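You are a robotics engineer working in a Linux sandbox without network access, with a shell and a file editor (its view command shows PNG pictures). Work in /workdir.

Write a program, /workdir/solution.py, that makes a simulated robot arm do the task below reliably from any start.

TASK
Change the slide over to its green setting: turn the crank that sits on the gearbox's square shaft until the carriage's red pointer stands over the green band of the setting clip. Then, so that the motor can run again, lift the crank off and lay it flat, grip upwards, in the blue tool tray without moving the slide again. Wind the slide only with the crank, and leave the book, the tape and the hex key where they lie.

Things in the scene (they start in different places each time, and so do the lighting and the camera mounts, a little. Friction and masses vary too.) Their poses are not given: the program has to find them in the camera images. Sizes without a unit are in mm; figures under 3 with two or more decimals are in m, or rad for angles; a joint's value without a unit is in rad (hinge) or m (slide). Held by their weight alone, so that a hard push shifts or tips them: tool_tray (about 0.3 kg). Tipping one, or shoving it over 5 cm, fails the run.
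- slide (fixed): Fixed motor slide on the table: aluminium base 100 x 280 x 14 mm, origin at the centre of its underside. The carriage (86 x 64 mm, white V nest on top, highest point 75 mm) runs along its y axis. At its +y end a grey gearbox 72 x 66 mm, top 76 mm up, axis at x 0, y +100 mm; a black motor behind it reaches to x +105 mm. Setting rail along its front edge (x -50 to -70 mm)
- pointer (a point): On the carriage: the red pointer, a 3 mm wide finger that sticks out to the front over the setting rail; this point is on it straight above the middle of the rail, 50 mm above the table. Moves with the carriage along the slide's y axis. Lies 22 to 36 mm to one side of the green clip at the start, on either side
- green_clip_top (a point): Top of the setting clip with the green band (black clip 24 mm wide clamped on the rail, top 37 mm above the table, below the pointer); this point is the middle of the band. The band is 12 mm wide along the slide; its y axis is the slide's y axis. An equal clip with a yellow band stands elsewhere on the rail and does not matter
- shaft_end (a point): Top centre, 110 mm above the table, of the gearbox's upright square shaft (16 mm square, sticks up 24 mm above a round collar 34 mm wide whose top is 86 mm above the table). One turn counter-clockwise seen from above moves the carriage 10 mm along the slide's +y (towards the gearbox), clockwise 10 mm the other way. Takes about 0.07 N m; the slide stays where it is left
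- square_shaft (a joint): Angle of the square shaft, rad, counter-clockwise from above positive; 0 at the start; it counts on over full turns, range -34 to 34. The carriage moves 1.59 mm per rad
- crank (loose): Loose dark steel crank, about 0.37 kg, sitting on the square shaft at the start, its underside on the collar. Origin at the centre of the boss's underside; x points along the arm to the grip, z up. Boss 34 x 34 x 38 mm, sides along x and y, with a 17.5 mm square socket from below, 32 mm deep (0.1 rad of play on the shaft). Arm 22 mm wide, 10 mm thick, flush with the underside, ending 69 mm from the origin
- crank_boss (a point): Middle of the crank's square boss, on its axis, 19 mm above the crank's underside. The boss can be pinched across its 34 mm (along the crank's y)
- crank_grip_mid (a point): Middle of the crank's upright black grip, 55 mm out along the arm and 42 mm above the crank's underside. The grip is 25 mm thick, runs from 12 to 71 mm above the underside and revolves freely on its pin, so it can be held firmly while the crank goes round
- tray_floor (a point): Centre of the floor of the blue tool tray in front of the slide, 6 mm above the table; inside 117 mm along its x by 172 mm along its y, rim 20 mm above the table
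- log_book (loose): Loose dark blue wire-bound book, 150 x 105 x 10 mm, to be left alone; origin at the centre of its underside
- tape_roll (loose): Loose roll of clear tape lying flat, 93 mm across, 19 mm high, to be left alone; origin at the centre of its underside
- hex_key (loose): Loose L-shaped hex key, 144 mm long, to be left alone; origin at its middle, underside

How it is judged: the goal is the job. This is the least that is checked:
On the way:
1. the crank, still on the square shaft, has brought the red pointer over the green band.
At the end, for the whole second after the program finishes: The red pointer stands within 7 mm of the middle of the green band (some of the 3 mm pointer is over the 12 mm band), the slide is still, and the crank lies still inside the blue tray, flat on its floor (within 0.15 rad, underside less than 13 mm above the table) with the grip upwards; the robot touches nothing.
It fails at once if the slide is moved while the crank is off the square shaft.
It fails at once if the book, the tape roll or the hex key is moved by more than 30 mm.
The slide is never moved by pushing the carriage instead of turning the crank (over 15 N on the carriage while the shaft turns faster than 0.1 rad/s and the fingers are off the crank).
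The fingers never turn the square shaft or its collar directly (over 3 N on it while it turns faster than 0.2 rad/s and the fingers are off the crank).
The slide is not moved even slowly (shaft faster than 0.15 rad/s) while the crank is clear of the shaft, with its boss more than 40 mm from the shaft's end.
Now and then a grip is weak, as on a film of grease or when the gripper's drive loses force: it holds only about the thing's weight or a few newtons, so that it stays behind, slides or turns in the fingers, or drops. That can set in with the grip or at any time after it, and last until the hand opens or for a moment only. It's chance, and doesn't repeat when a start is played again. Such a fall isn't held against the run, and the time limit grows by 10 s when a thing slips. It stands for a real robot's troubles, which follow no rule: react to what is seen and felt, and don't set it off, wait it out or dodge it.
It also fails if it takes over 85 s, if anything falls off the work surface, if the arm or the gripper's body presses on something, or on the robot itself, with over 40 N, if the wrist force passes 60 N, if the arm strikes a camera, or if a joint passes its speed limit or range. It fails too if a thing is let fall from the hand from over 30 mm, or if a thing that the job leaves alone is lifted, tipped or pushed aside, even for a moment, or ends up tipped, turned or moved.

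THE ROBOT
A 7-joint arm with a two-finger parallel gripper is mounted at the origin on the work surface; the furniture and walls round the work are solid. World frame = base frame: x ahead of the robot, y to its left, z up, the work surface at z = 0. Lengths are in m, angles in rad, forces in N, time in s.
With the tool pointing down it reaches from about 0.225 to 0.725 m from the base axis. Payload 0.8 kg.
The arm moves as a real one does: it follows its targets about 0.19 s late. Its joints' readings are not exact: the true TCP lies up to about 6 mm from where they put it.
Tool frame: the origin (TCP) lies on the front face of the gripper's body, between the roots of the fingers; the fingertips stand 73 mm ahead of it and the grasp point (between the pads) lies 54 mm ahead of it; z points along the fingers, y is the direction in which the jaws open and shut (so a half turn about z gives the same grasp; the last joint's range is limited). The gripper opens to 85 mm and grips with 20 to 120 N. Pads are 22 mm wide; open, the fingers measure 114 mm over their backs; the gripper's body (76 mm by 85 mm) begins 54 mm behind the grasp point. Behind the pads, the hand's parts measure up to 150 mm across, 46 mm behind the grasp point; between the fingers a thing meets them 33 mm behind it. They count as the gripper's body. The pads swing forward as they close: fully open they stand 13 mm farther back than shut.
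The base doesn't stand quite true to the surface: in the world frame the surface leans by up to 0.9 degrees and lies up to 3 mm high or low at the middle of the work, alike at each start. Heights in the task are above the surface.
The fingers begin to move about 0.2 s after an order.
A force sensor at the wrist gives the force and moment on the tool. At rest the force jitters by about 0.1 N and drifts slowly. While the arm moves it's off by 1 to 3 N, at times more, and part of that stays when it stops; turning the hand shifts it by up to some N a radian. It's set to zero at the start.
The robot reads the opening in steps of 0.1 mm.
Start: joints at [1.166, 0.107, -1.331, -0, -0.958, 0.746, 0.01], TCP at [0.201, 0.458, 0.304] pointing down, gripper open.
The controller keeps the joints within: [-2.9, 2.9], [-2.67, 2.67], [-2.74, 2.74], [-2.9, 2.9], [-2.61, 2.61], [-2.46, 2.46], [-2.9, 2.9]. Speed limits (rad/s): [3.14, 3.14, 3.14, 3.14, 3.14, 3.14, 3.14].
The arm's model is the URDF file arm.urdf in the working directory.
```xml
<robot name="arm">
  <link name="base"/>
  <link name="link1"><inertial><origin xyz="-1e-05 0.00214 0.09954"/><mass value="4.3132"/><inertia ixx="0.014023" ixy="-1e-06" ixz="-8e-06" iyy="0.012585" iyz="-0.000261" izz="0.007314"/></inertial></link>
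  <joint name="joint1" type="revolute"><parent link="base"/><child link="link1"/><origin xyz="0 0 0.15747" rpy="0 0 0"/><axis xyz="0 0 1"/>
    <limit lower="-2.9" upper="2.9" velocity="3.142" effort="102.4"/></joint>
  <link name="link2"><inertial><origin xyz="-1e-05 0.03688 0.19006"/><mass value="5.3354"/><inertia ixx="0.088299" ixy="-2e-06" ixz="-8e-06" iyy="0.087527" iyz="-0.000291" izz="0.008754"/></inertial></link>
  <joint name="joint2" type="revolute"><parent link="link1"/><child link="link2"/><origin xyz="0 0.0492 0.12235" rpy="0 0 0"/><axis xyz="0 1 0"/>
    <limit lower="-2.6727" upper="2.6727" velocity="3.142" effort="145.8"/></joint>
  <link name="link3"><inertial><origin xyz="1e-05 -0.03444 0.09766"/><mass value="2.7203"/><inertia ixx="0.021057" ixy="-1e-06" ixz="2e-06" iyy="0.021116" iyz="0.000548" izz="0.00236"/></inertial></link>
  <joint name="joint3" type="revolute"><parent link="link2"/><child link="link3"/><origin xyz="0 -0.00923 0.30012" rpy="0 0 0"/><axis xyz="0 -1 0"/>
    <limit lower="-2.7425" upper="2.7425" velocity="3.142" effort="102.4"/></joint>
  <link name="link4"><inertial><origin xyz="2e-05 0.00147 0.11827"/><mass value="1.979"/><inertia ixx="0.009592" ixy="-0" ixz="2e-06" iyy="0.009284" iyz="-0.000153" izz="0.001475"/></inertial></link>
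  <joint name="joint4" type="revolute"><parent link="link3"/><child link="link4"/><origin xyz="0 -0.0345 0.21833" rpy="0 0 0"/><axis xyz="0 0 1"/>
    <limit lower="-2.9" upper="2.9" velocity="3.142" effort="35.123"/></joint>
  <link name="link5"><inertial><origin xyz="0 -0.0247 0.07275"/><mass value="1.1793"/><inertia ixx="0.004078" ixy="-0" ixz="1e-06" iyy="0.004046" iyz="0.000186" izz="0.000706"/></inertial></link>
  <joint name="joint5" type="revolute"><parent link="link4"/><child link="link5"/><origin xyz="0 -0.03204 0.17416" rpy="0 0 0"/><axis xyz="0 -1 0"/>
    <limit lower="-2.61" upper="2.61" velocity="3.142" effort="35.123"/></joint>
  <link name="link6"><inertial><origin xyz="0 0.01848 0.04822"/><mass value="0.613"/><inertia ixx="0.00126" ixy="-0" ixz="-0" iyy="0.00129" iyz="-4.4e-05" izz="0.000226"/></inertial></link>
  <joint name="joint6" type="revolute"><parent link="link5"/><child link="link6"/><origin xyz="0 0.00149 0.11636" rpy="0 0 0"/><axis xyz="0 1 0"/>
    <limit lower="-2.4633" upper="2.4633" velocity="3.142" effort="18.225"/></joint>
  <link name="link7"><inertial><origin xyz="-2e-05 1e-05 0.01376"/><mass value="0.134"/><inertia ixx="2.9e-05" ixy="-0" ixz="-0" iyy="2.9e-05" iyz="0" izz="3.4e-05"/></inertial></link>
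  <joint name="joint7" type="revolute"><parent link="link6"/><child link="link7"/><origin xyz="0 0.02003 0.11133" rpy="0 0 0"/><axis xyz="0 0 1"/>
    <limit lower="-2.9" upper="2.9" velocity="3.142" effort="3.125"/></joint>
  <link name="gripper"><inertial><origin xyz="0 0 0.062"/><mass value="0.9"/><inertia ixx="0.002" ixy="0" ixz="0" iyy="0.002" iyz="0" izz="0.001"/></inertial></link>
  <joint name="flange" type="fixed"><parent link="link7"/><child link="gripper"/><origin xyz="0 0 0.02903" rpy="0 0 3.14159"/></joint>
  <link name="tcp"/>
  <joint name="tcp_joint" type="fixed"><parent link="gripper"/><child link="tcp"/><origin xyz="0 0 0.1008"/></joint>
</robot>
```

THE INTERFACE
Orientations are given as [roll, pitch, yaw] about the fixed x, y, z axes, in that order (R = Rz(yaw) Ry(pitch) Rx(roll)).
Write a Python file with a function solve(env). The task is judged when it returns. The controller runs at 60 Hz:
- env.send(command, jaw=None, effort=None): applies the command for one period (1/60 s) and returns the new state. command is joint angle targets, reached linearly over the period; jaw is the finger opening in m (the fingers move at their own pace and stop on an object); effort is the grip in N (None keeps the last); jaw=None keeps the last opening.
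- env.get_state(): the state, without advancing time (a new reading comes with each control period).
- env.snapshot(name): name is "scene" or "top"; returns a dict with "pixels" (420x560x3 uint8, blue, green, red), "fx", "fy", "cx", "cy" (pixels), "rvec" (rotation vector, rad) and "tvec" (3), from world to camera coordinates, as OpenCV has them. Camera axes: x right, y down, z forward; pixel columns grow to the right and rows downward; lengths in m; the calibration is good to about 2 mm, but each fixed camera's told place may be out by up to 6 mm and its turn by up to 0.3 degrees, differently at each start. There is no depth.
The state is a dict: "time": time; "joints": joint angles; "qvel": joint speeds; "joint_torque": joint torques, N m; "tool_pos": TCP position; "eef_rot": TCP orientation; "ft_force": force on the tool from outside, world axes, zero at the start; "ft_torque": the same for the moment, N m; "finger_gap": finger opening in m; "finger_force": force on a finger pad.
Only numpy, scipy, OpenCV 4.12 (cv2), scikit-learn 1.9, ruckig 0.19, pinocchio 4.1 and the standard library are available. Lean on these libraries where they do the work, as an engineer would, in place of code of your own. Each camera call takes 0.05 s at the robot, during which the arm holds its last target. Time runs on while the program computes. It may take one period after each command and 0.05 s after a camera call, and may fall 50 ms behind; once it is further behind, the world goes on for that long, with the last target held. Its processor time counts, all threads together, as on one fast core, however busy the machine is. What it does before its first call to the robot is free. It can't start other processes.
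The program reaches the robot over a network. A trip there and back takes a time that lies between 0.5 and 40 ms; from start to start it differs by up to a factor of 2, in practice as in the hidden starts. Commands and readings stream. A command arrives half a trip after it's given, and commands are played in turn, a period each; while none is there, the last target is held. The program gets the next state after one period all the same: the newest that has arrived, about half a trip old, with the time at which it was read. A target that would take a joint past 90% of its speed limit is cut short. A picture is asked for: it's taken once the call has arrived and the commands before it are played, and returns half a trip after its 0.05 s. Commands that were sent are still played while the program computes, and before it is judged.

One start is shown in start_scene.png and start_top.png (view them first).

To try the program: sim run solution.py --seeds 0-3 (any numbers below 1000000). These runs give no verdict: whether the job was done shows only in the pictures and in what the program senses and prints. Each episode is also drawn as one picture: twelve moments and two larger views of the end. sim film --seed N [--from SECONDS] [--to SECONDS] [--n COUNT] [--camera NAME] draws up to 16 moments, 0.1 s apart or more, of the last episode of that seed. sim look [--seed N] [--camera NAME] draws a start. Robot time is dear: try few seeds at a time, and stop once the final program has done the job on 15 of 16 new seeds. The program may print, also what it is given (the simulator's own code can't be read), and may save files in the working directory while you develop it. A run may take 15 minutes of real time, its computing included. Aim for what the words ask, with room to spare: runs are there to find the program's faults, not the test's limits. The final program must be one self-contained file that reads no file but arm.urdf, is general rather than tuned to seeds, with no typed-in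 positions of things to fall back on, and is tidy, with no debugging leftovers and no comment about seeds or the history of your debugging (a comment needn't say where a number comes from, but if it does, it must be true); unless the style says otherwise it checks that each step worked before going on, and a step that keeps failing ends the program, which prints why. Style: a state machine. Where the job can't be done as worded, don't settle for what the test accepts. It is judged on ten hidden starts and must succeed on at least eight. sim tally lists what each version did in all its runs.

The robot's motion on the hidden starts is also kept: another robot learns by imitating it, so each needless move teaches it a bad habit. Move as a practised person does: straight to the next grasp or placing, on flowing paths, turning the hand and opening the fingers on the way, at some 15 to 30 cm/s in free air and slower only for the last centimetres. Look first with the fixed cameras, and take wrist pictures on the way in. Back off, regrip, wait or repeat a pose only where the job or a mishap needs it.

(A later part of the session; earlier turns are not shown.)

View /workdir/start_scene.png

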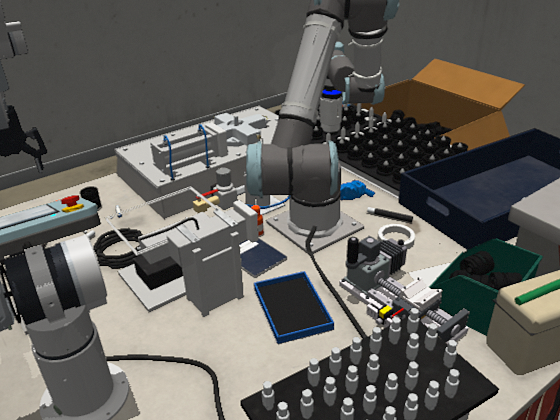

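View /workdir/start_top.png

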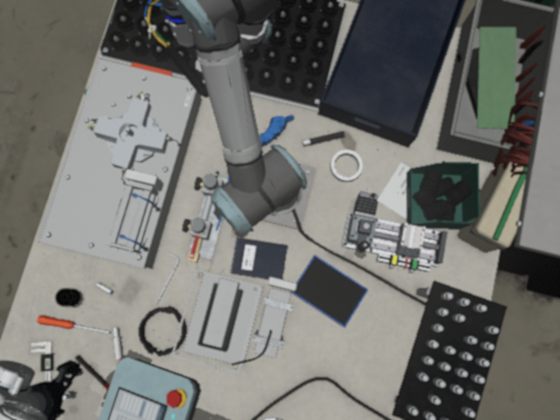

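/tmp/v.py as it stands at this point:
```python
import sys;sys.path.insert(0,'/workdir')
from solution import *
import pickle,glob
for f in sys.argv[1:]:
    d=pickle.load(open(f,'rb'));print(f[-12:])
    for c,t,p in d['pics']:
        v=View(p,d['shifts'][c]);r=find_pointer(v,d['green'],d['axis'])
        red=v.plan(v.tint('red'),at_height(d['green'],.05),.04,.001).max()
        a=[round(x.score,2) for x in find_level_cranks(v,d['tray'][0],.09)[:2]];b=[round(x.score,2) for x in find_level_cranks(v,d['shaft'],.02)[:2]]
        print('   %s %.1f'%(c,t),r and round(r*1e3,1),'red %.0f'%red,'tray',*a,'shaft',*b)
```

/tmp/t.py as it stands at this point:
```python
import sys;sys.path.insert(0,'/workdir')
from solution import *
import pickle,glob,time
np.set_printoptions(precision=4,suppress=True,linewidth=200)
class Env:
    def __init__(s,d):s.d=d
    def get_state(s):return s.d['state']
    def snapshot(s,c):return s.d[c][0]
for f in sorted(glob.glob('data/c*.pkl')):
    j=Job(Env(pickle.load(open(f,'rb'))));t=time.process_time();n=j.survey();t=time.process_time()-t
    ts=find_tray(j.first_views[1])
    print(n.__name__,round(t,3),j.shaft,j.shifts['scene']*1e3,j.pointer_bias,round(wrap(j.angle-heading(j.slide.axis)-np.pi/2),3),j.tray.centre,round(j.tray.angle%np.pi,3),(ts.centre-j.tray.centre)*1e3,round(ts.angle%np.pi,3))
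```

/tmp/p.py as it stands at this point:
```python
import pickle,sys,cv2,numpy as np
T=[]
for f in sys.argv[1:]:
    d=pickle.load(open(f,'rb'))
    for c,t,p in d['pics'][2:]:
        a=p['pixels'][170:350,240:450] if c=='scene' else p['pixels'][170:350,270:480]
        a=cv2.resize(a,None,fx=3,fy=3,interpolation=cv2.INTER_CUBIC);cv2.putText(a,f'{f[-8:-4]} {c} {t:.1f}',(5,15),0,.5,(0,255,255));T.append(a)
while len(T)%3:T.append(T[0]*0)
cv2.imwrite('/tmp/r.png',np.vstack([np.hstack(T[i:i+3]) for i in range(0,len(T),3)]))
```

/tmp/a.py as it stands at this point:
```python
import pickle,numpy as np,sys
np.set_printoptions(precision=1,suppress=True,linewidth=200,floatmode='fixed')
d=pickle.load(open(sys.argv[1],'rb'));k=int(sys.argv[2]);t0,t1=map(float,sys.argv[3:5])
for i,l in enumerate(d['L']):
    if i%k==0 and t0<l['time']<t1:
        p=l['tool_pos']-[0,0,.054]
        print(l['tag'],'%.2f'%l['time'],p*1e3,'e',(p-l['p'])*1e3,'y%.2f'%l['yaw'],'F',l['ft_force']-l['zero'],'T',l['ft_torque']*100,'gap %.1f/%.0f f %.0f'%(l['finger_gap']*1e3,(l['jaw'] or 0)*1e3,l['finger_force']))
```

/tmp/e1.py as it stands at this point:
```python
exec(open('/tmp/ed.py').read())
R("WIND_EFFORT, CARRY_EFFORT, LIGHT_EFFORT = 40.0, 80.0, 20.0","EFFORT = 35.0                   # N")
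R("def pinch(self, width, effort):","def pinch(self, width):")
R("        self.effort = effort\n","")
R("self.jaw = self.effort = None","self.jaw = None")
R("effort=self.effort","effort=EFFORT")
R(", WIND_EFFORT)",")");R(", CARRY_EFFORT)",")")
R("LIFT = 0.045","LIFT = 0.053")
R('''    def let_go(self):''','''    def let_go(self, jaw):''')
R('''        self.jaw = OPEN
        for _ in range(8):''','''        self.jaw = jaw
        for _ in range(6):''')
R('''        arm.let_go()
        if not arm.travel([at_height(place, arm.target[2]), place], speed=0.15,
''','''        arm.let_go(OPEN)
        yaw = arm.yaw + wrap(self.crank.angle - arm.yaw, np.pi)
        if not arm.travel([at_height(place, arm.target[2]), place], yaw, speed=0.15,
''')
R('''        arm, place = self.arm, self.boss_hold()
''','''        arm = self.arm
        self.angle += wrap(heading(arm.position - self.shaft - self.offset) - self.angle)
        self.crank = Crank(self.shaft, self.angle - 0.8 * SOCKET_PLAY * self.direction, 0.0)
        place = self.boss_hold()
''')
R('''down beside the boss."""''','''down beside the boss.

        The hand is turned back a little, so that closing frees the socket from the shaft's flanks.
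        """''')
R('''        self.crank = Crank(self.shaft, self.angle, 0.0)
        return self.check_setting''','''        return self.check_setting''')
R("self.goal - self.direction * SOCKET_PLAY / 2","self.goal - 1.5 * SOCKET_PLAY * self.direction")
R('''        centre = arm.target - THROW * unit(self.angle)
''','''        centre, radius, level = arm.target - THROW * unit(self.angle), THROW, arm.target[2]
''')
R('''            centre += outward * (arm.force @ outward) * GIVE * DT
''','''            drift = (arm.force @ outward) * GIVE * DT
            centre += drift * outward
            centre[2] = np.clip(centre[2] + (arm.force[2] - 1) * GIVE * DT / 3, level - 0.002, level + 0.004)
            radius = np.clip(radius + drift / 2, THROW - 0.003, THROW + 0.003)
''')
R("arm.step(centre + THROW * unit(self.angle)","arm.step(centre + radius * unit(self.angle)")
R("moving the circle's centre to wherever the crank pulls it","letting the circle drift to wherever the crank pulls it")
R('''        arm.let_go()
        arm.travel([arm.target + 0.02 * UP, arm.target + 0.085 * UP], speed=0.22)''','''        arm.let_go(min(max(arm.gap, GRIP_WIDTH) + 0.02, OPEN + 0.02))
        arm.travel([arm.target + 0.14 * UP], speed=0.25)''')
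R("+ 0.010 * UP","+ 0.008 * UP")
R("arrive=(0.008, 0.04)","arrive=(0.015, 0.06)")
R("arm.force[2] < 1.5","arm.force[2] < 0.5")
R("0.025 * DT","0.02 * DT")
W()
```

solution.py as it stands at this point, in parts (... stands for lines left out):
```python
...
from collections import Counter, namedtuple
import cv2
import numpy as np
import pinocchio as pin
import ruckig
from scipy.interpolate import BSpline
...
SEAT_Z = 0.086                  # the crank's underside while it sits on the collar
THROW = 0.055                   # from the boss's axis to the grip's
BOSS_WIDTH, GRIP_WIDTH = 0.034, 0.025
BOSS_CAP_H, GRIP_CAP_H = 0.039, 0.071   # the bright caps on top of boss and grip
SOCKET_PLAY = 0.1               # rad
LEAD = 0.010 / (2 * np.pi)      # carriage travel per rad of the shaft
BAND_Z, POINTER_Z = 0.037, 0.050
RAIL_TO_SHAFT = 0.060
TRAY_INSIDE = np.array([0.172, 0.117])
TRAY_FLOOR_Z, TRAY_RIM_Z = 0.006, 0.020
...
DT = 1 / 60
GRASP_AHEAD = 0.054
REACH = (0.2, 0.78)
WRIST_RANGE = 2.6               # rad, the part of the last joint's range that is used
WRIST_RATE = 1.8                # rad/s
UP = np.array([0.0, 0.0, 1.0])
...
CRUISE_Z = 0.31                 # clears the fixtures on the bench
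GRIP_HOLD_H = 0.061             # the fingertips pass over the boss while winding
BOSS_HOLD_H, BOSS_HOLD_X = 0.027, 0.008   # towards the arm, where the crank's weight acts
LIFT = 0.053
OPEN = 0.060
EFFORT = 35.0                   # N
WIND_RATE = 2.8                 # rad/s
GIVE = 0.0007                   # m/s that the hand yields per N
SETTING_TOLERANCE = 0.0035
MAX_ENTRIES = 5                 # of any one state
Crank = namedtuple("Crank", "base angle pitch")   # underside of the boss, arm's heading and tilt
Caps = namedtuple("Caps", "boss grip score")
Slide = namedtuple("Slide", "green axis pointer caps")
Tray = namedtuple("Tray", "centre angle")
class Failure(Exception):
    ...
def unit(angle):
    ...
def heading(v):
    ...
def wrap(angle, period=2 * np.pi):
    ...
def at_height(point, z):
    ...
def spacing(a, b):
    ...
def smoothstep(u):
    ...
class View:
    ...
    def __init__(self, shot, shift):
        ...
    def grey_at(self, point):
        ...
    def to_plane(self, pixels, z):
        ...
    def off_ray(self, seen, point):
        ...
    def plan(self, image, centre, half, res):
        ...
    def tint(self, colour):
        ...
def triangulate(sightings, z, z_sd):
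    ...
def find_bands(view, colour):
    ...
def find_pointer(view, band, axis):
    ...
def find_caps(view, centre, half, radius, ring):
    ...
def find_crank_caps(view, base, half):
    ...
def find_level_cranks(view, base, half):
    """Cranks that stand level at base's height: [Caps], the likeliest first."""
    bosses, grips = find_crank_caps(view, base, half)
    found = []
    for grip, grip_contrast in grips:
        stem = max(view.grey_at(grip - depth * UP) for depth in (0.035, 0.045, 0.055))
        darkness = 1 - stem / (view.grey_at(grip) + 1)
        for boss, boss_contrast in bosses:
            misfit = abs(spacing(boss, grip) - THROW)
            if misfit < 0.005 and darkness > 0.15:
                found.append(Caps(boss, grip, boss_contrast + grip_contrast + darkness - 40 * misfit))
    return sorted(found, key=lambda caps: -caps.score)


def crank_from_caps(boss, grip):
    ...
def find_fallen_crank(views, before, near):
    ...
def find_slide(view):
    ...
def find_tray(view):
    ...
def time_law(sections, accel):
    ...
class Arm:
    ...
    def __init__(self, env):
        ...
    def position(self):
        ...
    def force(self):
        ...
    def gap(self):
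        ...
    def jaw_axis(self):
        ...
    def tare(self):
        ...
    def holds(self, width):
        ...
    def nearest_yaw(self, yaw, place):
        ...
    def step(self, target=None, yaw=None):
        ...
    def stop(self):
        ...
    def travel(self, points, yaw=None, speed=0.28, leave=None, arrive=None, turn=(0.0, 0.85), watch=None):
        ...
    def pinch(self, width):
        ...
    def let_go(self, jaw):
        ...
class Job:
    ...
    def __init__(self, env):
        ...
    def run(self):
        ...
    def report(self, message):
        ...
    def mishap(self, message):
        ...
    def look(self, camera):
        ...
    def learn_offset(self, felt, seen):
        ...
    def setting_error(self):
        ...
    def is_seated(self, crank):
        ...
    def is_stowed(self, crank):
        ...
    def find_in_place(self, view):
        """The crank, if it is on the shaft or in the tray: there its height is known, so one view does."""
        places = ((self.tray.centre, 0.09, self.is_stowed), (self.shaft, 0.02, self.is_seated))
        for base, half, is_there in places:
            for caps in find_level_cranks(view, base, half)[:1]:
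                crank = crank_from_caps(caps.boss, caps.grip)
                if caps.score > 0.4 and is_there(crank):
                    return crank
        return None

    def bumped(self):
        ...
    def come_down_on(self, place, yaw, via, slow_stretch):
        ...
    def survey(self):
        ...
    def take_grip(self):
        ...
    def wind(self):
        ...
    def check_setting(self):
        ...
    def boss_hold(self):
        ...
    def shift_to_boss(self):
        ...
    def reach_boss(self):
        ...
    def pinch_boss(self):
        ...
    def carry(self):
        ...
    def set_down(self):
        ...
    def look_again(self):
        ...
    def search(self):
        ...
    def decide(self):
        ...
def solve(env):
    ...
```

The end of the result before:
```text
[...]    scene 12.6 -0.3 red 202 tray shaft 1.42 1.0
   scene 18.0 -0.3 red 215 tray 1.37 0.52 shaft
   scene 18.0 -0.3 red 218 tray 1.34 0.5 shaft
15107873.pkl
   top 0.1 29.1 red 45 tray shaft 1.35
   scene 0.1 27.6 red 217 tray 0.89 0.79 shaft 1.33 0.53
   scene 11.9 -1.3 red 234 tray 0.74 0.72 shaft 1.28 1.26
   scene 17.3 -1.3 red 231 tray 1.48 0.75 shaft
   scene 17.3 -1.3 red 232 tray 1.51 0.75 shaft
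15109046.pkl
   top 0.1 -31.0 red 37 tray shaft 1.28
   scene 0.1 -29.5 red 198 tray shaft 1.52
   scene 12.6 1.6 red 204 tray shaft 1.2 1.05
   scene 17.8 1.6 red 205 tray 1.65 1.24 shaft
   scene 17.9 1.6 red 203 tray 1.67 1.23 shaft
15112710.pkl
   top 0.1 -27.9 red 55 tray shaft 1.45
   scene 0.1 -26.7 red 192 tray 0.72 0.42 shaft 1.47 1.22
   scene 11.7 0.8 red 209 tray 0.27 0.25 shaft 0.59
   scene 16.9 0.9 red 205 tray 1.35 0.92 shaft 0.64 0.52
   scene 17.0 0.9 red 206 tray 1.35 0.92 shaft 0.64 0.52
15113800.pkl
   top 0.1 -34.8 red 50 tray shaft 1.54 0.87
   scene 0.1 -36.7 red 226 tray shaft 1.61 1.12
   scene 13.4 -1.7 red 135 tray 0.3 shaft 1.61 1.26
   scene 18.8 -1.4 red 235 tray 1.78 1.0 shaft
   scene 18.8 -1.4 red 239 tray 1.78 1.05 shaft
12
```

```bash
cd /workdir; cat > /tmp/e3.py <<'E'
exec(open('/tmp/ed.py').read())
R('''        stem = max(view.grey_at(grip - depth * UP) for depth in (0.035, 0.045, 0.055))
''','''        near_side = grip + 0.009 * unit(heading(view.eye - grip))
        stem = max(view.grey_at(near_side - depth * UP) for depth in (0.015, 0.03, 0.045))
''')
R("caps.score > 0.4","caps.score > 1.1")
W()
E
python /tmp/e3.py; python /tmp/v.py data/r1*.pkl | awk '!s[$0]++' | cut -c1-80 | paste - - ; python /tmp/t.py | grep take_grip | cut -c1-110
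cat > mkfault.sh <<'E'
#!/bin/bash
# usage: mkfault.sh out "tag,t0,t1,jaw" ...   (the n-th spec is picked by the order in which runs start)
out=$1; shift
cat solution.py devtail.py > $out
cat >> $out <<F
SPEC="$1".split(',')
_T={}
def FAULT(r,tag,jaw):
    t=r.job.arm.state['time']
    if tag==SPEC[0] and 't' not in _T: _T['t']=t
    if 't' in _T and float(SPEC[1])<t-_T['t']<float(SPEC[2]): return float(SPEC[3])
    return jaw
F
E
chmod +x mkfault.sh
./mkfault.sh f1.py wind,2.0,2.35,0.028; ./mkfault.sh f2.py carry,0,0.6,0.036; ./mkfault.sh f3.py carry,0.75,1.0,0.037;  ./mkfault.sh f4.py carry,1.1,1.35,0.037
sim run f1.py --seeds 10; sim run f2.py --seeds 11; sim run f3.py --seeds 12; sim run f4.py --seeds 13
```

```text
14974972.pkl	   top 0.1 22.1 red 57 tray shaft 1.79 0.86
   scene 0.1 21.5 red 193 tray shaft 1.32 0.86	   scene 10.6 -0.8 red 206 tray shaft 0.88 0.69
   scene 15.8 -0.8 red 198 tray 1.09 0.97 shaft	   top 17.2 -0.3 red 45 tray 1.87 shaft 0.68 0.48
   scene 17.2 -0.8 red 197 tray 1.51 1.16 shaft	   scene 17.3 -0.8 red 200 tray 1.52 1.16 shaft
14976309.pkl	   top 0.1 34.6 red 56 tray shaft 1.69 0.65
   scene 0.1 33.6 red 226 tray 0.77 0.69 shaft 1.39 1.12	   scene 13.2 -1.2 red 233 tray 0.77 0.62 shaft
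   scene 18.5 -1.3 red 241 tray 1.45 1.2 shaft 0.55 0.51	   scene 18.5 -1.3 red 239 tray 1.45 1.2 shaft 0.54 0.52
15079308.pkl	   top 0.1 -28.5 red 48 tray shaft 1.81
   scene 0.1 -27.7 red 252 tray shaft 1.5 1.29	   scene 11.8 0.4 red 248 tray shaft 0.91 0.78
   scene 17.2 0.4 red 251 tray 1.19 1.04 shaft	   scene 17.3 0.4 red 248 tray 1.19 1.16 shaft
15080161.pkl	   top 0.1 26.1 red 51 tray shaft 1.82
   scene 0.1 25.4 red 217 tray shaft 1.64 0.94	   scene 11.4 -0.6 red 214 tray shaft 1.11
   scene 16.9 -0.7 red 220 tray 2.01 1.38 shaft	   scene 16.9 -0.7 red 221 tray 2.0 1.38 shaft
15081701.pkl	   top 0.1 34.4 red 63 tray shaft 1.67 0.84
   scene 0.1 35.1 red 208 tray 0.75 0.56 shaft 1.69 0.59	   scene 13.3 None red 1 tray shaft 1.06
   scene 18.9 None red 2 tray 1.55 1.18 shaft	   scene 18.9 None red 0 tray 1.56 1.17 shaft
15082195.pkl	   top 0.1 27.7 red 56 tray shaft 1.76 0.6
   scene 0.1 27.4 red 200 tray shaft 1.4	   scene 12.6 -0.3 red 202 tray shaft 1.22 1.1
   scene 18.0 -0.3 red 215 tray 1.37 0.5 shaft	   scene 18.0 -0.3 red 218 tray 1.34 0.47 shaft
15107873.pkl	   top 0.1 29.1 red 45 tray shaft 1.7
   scene 0.1 27.6 red 217 tray 0.89 0.79 shaft 1.33 0.62	   scene 11.9 -1.3 red 234 tray 0.7 0.55 shaft 1.28 1.25
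   scene 17.3 -1.3 red 231 tray 1.49 0.76 shaft	   scene 17.3 -1.3 red 232 tray 1.5 0.76 shaft
15109046.pkl	   top 0.1 -31.0 red 37 tray shaft 1.54 0.74
   scene 0.1 -29.5 red 198 tray shaft 1.53	   scene 12.6 1.6 red 204 tray shaft 1.19 1.17
   scene 17.8 1.6 red 205 tray 1.66 1.14 shaft	   scene 17.9 1.6 red 203 tray 1.66 1.13 shaft
15112710.pkl	   top 0.1 -27.9 red 55 tray shaft 1.82 0.7
   scene 0.1 -26.7 red 192 tray 0.71 0.62 shaft 1.46 1.17	   scene 11.7 0.8 red 209 tray 0.38 0.36 shaft 0.78
   scene 16.9 0.9 red 205 tray 1.35 0.92 shaft 0.69 0.44	   scene 17.0 0.9 red 206 tray 1.35 0.94 shaft 0.69 0.44
15113800.pkl	   top 0.1 -34.8 red 50 tray shaft 1.85 0.94
   scene 0.1 -36.7 red 226 tray shaft 1.6 1.11	   scene 13.4 -1.7 red 135 tray shaft 1.6 1.29
   scene 18.8 -1.4 red 235 tray 1.78 0.97 shaft	   scene 18.8 -1.4 red 239 tray 1.78 1.05 shaft
take_grip 0.061 [ 0.5782 -0.2064  0.0856] [-2.3427  3.9898 -0.1027] {'scene': -0.0012367994696412185, 'top': 0
take_grip 0.06 [ 0.6075 -0.2542  0.0851] [0.656  0.9208 1.4653] {'scene': -0.000614066810048601, 'top': 0.0} 0
take_grip 0.055 [ 0.5958 -0.2474  0.0851] [ 3.1278 -2.3003  2.434 ] {'scene': -0.000566997962359022, 'top': 0.
take_grip 0.049 [ 0.5769 -0.2531  0.0863] [ 1.4035 -2.5373  0.0935] {'scene': 0.000817197732269577, 'top': 0.0
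take_grip 0.043 [ 0.6048 -0.238   0.086 ] [-0.6219  0.8041 -0.2629] {'scene': -0.00035464694341658803, 'top': 
take_grip 0.04 [ 0.6016 -0.2211  0.086 ] [-0.1226  0.2156 -0.0125] {'scene': 0.000798638884244602, 'top': 0.0}
take_grip 0.042 [ 0.5959 -0.2457  0.0871] [-0.217  -2.2753 -1.6789] {'scene': 0.0015370530993228347, 'top': 0.
take_grip 0.045 [ 0.6002 -0.217   0.0847] [1.7992 0.2358 2.5304] {'scene': -0.0014525893808530303, 'top': 0.0}
take_grip 0.045 [ 0.58   -0.2104  0.087 ] [-1.606   0.0574 -1.9824] {'scene': 0.0011014305885285527, 'top': 0.
take_grip 0.05 [ 0.6104 -0.2535  0.0868] [-1.5285  0.4125 -1.7858] {'scene': 0.0006050633351732636, 'top': 0.0
take_grip 0.046 [ 0.5976 -0.2429  0.0855] [ 1.8487 -1.4416  1.4691] {'scene': -0.0018075776949239564, 'top': 0
take_grip 0.051 [ 0.5844 -0.2419  0.0852] [0.7323 0.709  1.3589] {'scene': 0.0003200074138707959, 'top': 0.0} 
seed 10: ran (18.17 s, 0.12 s of it while the program computed)
  peaks (forces smoothed over 0.04 s; joint_speed as a share of its limit): {'wrist_N': 8.78, 'joint_speed': 0.5}
  printed:
      0.0 s  the pointer stands +20.6 mm from the green band
     10.2 s  wound; the pointer stands -0.2 mm from the band's middle
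     16.7 s  done: the crank lies in the tray and the pointer stands -0.5 mm from the band's middle
    survey@0.0 take_grip@0.0 wind@4.7 check_setting@10.2 shift_to_boss@10.2 pinch_boss@11.1 carry@11.7 set_down@13.9 look_again@14.3 search@15.4 decide@16.7
    offset [ 1.1 -0.4  0. ] shaft [ 0.6104 -0.2535  0.0868] crank-tray [ -4.8 -11.2   0. ] 0.25
    data/r15327485.pkl
seed 10 drawn, picture: /workdir/pics/film_24_10.png
1 run
seed 11: ran (24.74 s, 0.13 s of it while the program computed)
  peaks (forces smoothed over 0.04 s; joint_speed as a share of its limit): {'wrist_N': 11.43, 'joint_speed': 0.44}
  printed:
      0.0 s  the pointer stands -35.3 mm from the green band
     13.4 s  wound; the pointer stands -0.1 mm from the band's middle
     15.9 s  the crank slipped out of the fingers
     23.3 s  done: the crank lies in the tray and the pointer stands -0.1 mm from the band's middle
    survey@0.0 take_grip@0.0 wind@4.6 check_setting@13.4 shift_to_boss@13.4 pinch_boss@14.4 carry@15.0 look_again@15.9 decide@17.0 reach_boss@17.0 pinch_boss@18.8 carry@19.4 set_down@21.6 look_again@22.2 decide@23.3
    offset [6.3 3.2 0. ] shaft [ 0.5844 -0.2419  0.0852] crank-tray [-7.1 -3.2  0. ] -0.25
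    data/r15369152.pkl
seed 11 drawn, picture: /workdir/pics/film_25_11.png
1 run
seed 12: stopped at 16.57 s: the program stopped with an error, or used up its computing time (16.57 s, 0.3 s of it while the program computed)
  peaks (forces smoothed over 0.04 s; joint_speed as a share of its limit): {'wrist_N': 8.47, 'joint_speed': 0.46}
  printed:
    Traceback (most recent call last):
      File "/workdir/f3.py", line 749, in solve
        print(' '.join(seq));print('offset',(j.offset*1e3).round(1),'shaft',j.shaft.round(4),'crank-tray',((j.crank.base-j.tray.centre)*1e3).round(1),round(wrap(j.crank.angle-j.tray.angle,np.pi),2))
                                                                                                            ^^^^^^^^^^^^
    AttributeError: 'NoneType' object has no attribute 'base'
      0.0 s  the pointer stands +23.2 mm from the green band
     10.6 s  wound; the pointer stands +0.1 mm from the band's middle
     13.4 s  the crank slipped out of the fingers
     15.7 s  no upright crank is seen
     15.7 s  no upright crank is seen
     15.7 s  no upright crank is seen
     15.7 s  no upright crank is seen
     15.7 s  no upright crank is seen
    Stopped search
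    survey@0.0 take_grip@0.0 wind@4.5 check_setting@10.6 shift_to_boss@10.6 pinch_boss@11.5 carry@12.1 look_again@13.4 search@14.5 search@15.7 search@15.7 search@15.7 search@15.7 search@15.7
seed 12 drawn, picture: /workdir/pics/film_26_12.png
1 run
seed 13: stopped at 21.32 s: the program stopped with an error, or used up its computing time (21.32 s, 0.45 s of it while the program computed)
  peaks (forces smoothed over 0.04 s; joint_speed as a share of its limit): {'wrist_N': 27.7, 'joint_speed': 0.4}
  printed:
    Traceback (most recent call last):
      File "/workdir/f4.py", line 749, in solve
        print(' '.join(seq));print('offset',(j.offset*1e3).round(1),'shaft',j.shaft.round(4),'crank-tray',((j.crank.base-j.tray.centre)*1e3).round(1),round(wrap(j.crank.angle-j.tray.angle,np.pi),2))
                                                                                                            ^^^^^^^^^^^^
    AttributeError: 'NoneType' object has no attribute 'base'
      0.0 s  the pointer stands +21.3 mm from the green band
     10.2 s  wound; the pointer stands -0.4 mm from the band's middle
     13.4 s  the crank slipped out of the fingers
     15.6 s  no upright crank is seen
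     15.6 s  no upright crank is seen
     15.6 s  no upright crank is seen
     15.6 s  no upright crank is seen
     20.2 s  the fingers missed the boss
    Stopped search
    survey@0.0 take_grip@0.0 wind@4.6 check_setting@10.2 shift_to_boss@10.2 pinch_boss@11.2 carry@11.8 look_again@13.4 search@14.5 search@15.6 search@15.6 search@15.6 search@15.6 decide@15.6 reach_boss@15.6 pinch_boss@19.0 look_again@20.2 search@21.3
seed 13 drawn, picture: /workdir/pics/film_27_13.png
1 run
```

View /workdir/pics/film_26_12.png

View /workdir/pics/film_27_13.png

```bash
cd /workdir; python /tmp/v.py data/r15327485.pkl; python /tmp/p.py data/r15327485.pkl; python /tmp/a.py data/r15327485.pkl 6 6.5 8
```

View /tmp/r.png

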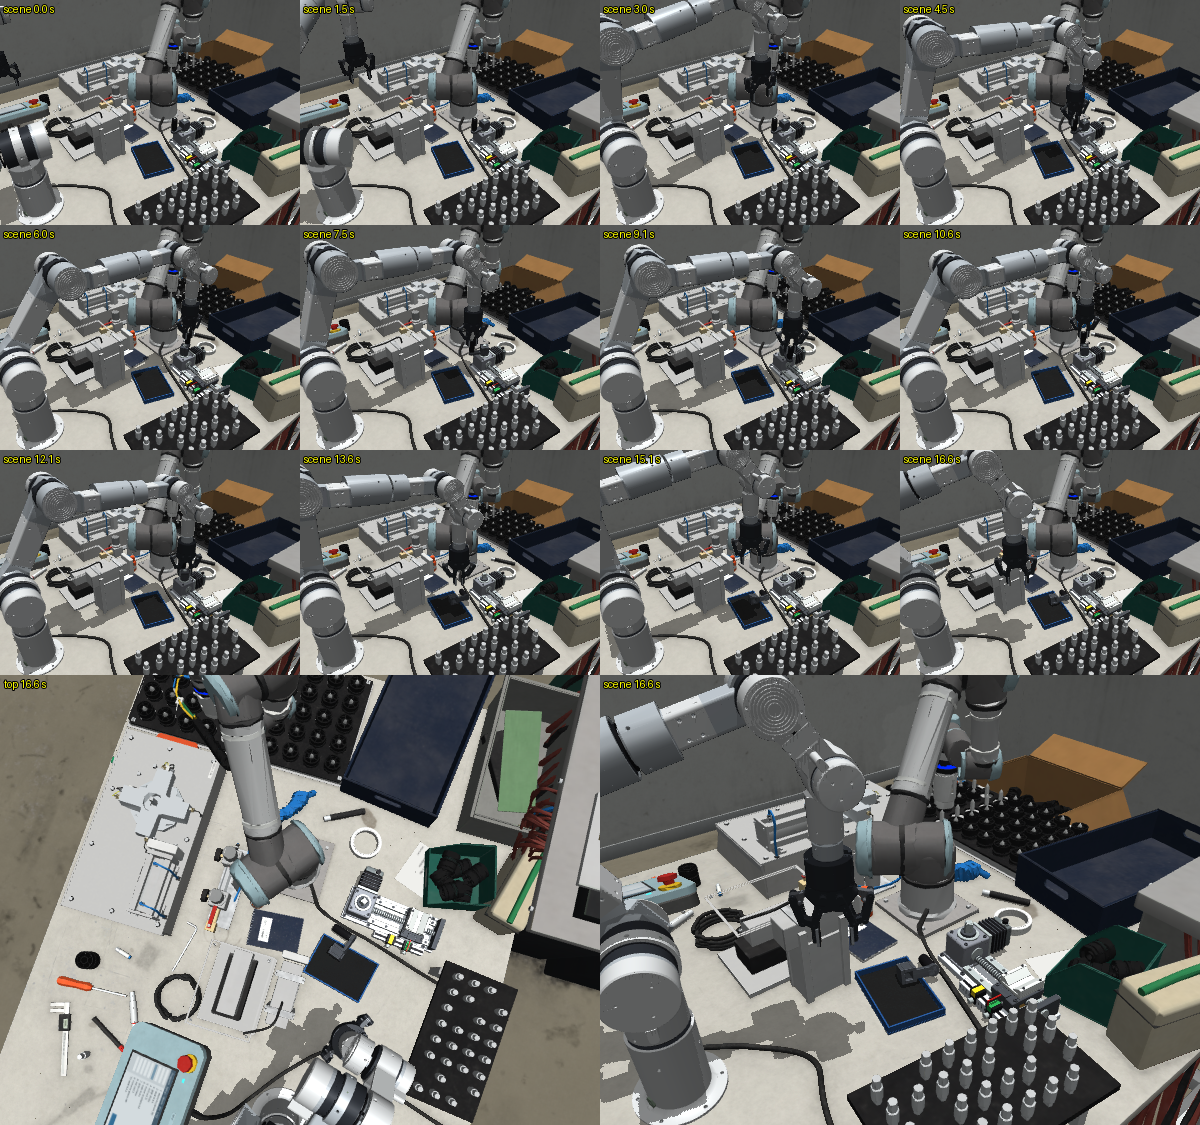

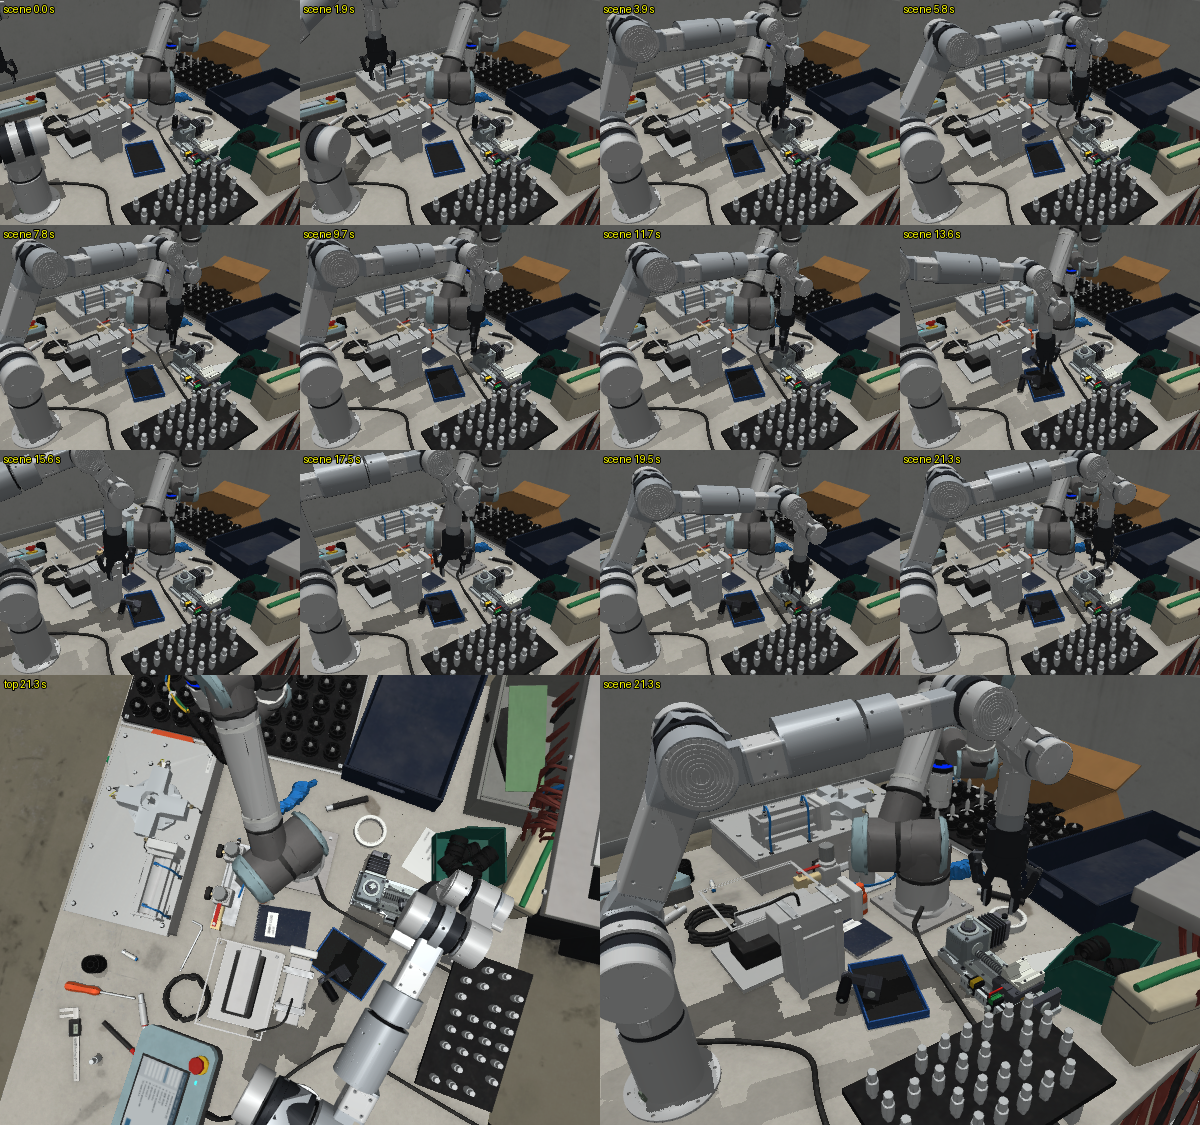

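```text
15327485.pkl
   top 0.1 20.6 red 52 tray shaft 1.49 0.66
   scene 0.1 21.3 red 184 tray shaft 1.18 1.0
   scene 10.2 0.4 red 190 tray 0.52 0.45 shaft 0.56 0.35
   scene 15.5 0.2 red 194 tray 0.85 0.85 shaft 0.81 0.54
   top 16.7 1.2 red 33 tray 1.62 1.01 shaft 0.24 0.22
   scene 16.8 0.2 red 198 tray 1.35 shaft 0.8 0.53
   scene 16.9 0.2 red 198 tray 1.34 shaft 0.8 0.52
wind 6.58 [ 650.6 -294.1  149.5] e [29.4 14.8  0.0] y0.70 F [ 4.7 -2.6  5.1] T [-42.8 -73.5   1.0] gap 23.3/9 f 35
wind 6.68 [ 637.2 -303.5  149.6] e [31.4  5.9 -0.0] y0.64 F [ 4.7 -5.3  4.3] T [-69.6 -57.0   2.6] gap 23.3/9 f 35
wind 6.78 [ 621.7 -308.6  149.5] e [30.7 -2.8 -0.1] y0.58 F [ 2.3 -5.5  4.6] T [-85.1 -32.5   0.6] gap 23.3/28 f 35
wind 6.88 [ 605.6 -308.8  149.4] e [ 28.0 -10.8  -0.3] y0.52 F [ 0.9 -5.1  3.8] T [-88.9  -8.7   1.7] gap 23.3/28 f 35
wind 6.98 [ 590.4 -302.7  147.9] e [ 23.4 -15.9  -1.9] y0.46 F [ 0.7 -2.2  1.0] T [-44.8 -13.8   0.1] gap 28.0/28 f 1
wind 7.08 [ 577.4 -293.9  147.8] e [ 17.4 -21.0  -2.0] y0.40 F [ 0.3 -1.0 -0.4] T [-24.0 -15.4   1.0] gap 28.0/9 f 1
wind 7.18 [ 567.2 -283.3  147.9] e [ 10.0 -25.9  -1.9] y0.34 F [ 0.0 -2.2 -1.1] T [-34.9  -5.3   1.2] gap 28.0/9 f 1
wind 7.28 [ 561.3 -269.1  148.2] e [  2.5 -27.3  -1.5] y0.28 F [ 0.4 -3.6 -0.6] T [-21.5   0.8   0.5] gap 24.5/9 f 6
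wind 7.38 [ 559.5 -253.9  148.3] e [ -5.2 -26.6  -1.4] y0.21 F [ 0.4 -1.2 -1.0] T [-28.6 -16.1   0.3] gap 23.3/9 f 34
wind 7.48 [ 561.9 -239.0  148.3] e [-12.5 -24.1  -1.3] y0.15 F [ 0.8 -1.5 -1.5] T [-36.7 -18.0   0.0] gap 23.3/9 f 34
wind 7.58 [ 568.0 -225.5  148.2] e [-19.2 -19.6  -1.4] y0.09 F [ 0.8 -2.0 -1.3] T [-57.9 -29.4   1.4] gap 23.3/9 f 34
wind 7.68 [ 577.3 -214.3  148.1] e [-24.8 -13.6  -1.5] y0.03 F [ 1.5 -3.7 -0.6] T [-72.4 -21.1   1.5] gap 23.3/9 f 34
wind 7.78 [ 589.2 -206.2  148.0] e [-28.6  -6.2  -1.5] y-0.04 F [-0.0 -3.3  0.8] T [-74.7  -2.2   1.4] gap 23.3/9 f 35
wind 7.88 [ 602.9 -201.4  147.9] e [-30.2   2.2  -1.6] y-0.10 F [-1.5 -2.6  1.7] T [-59.7  19.6   0.8] gap 23.3/9 f 35
wind 7.98 [ 617.6 -200.3  147.8] e [-29.2  10.9  -1.7] y-0.16 F [-1.6 -1.8  3.3] T [-28.8  32.1   0.4] gap 23.3/9 f 35
```

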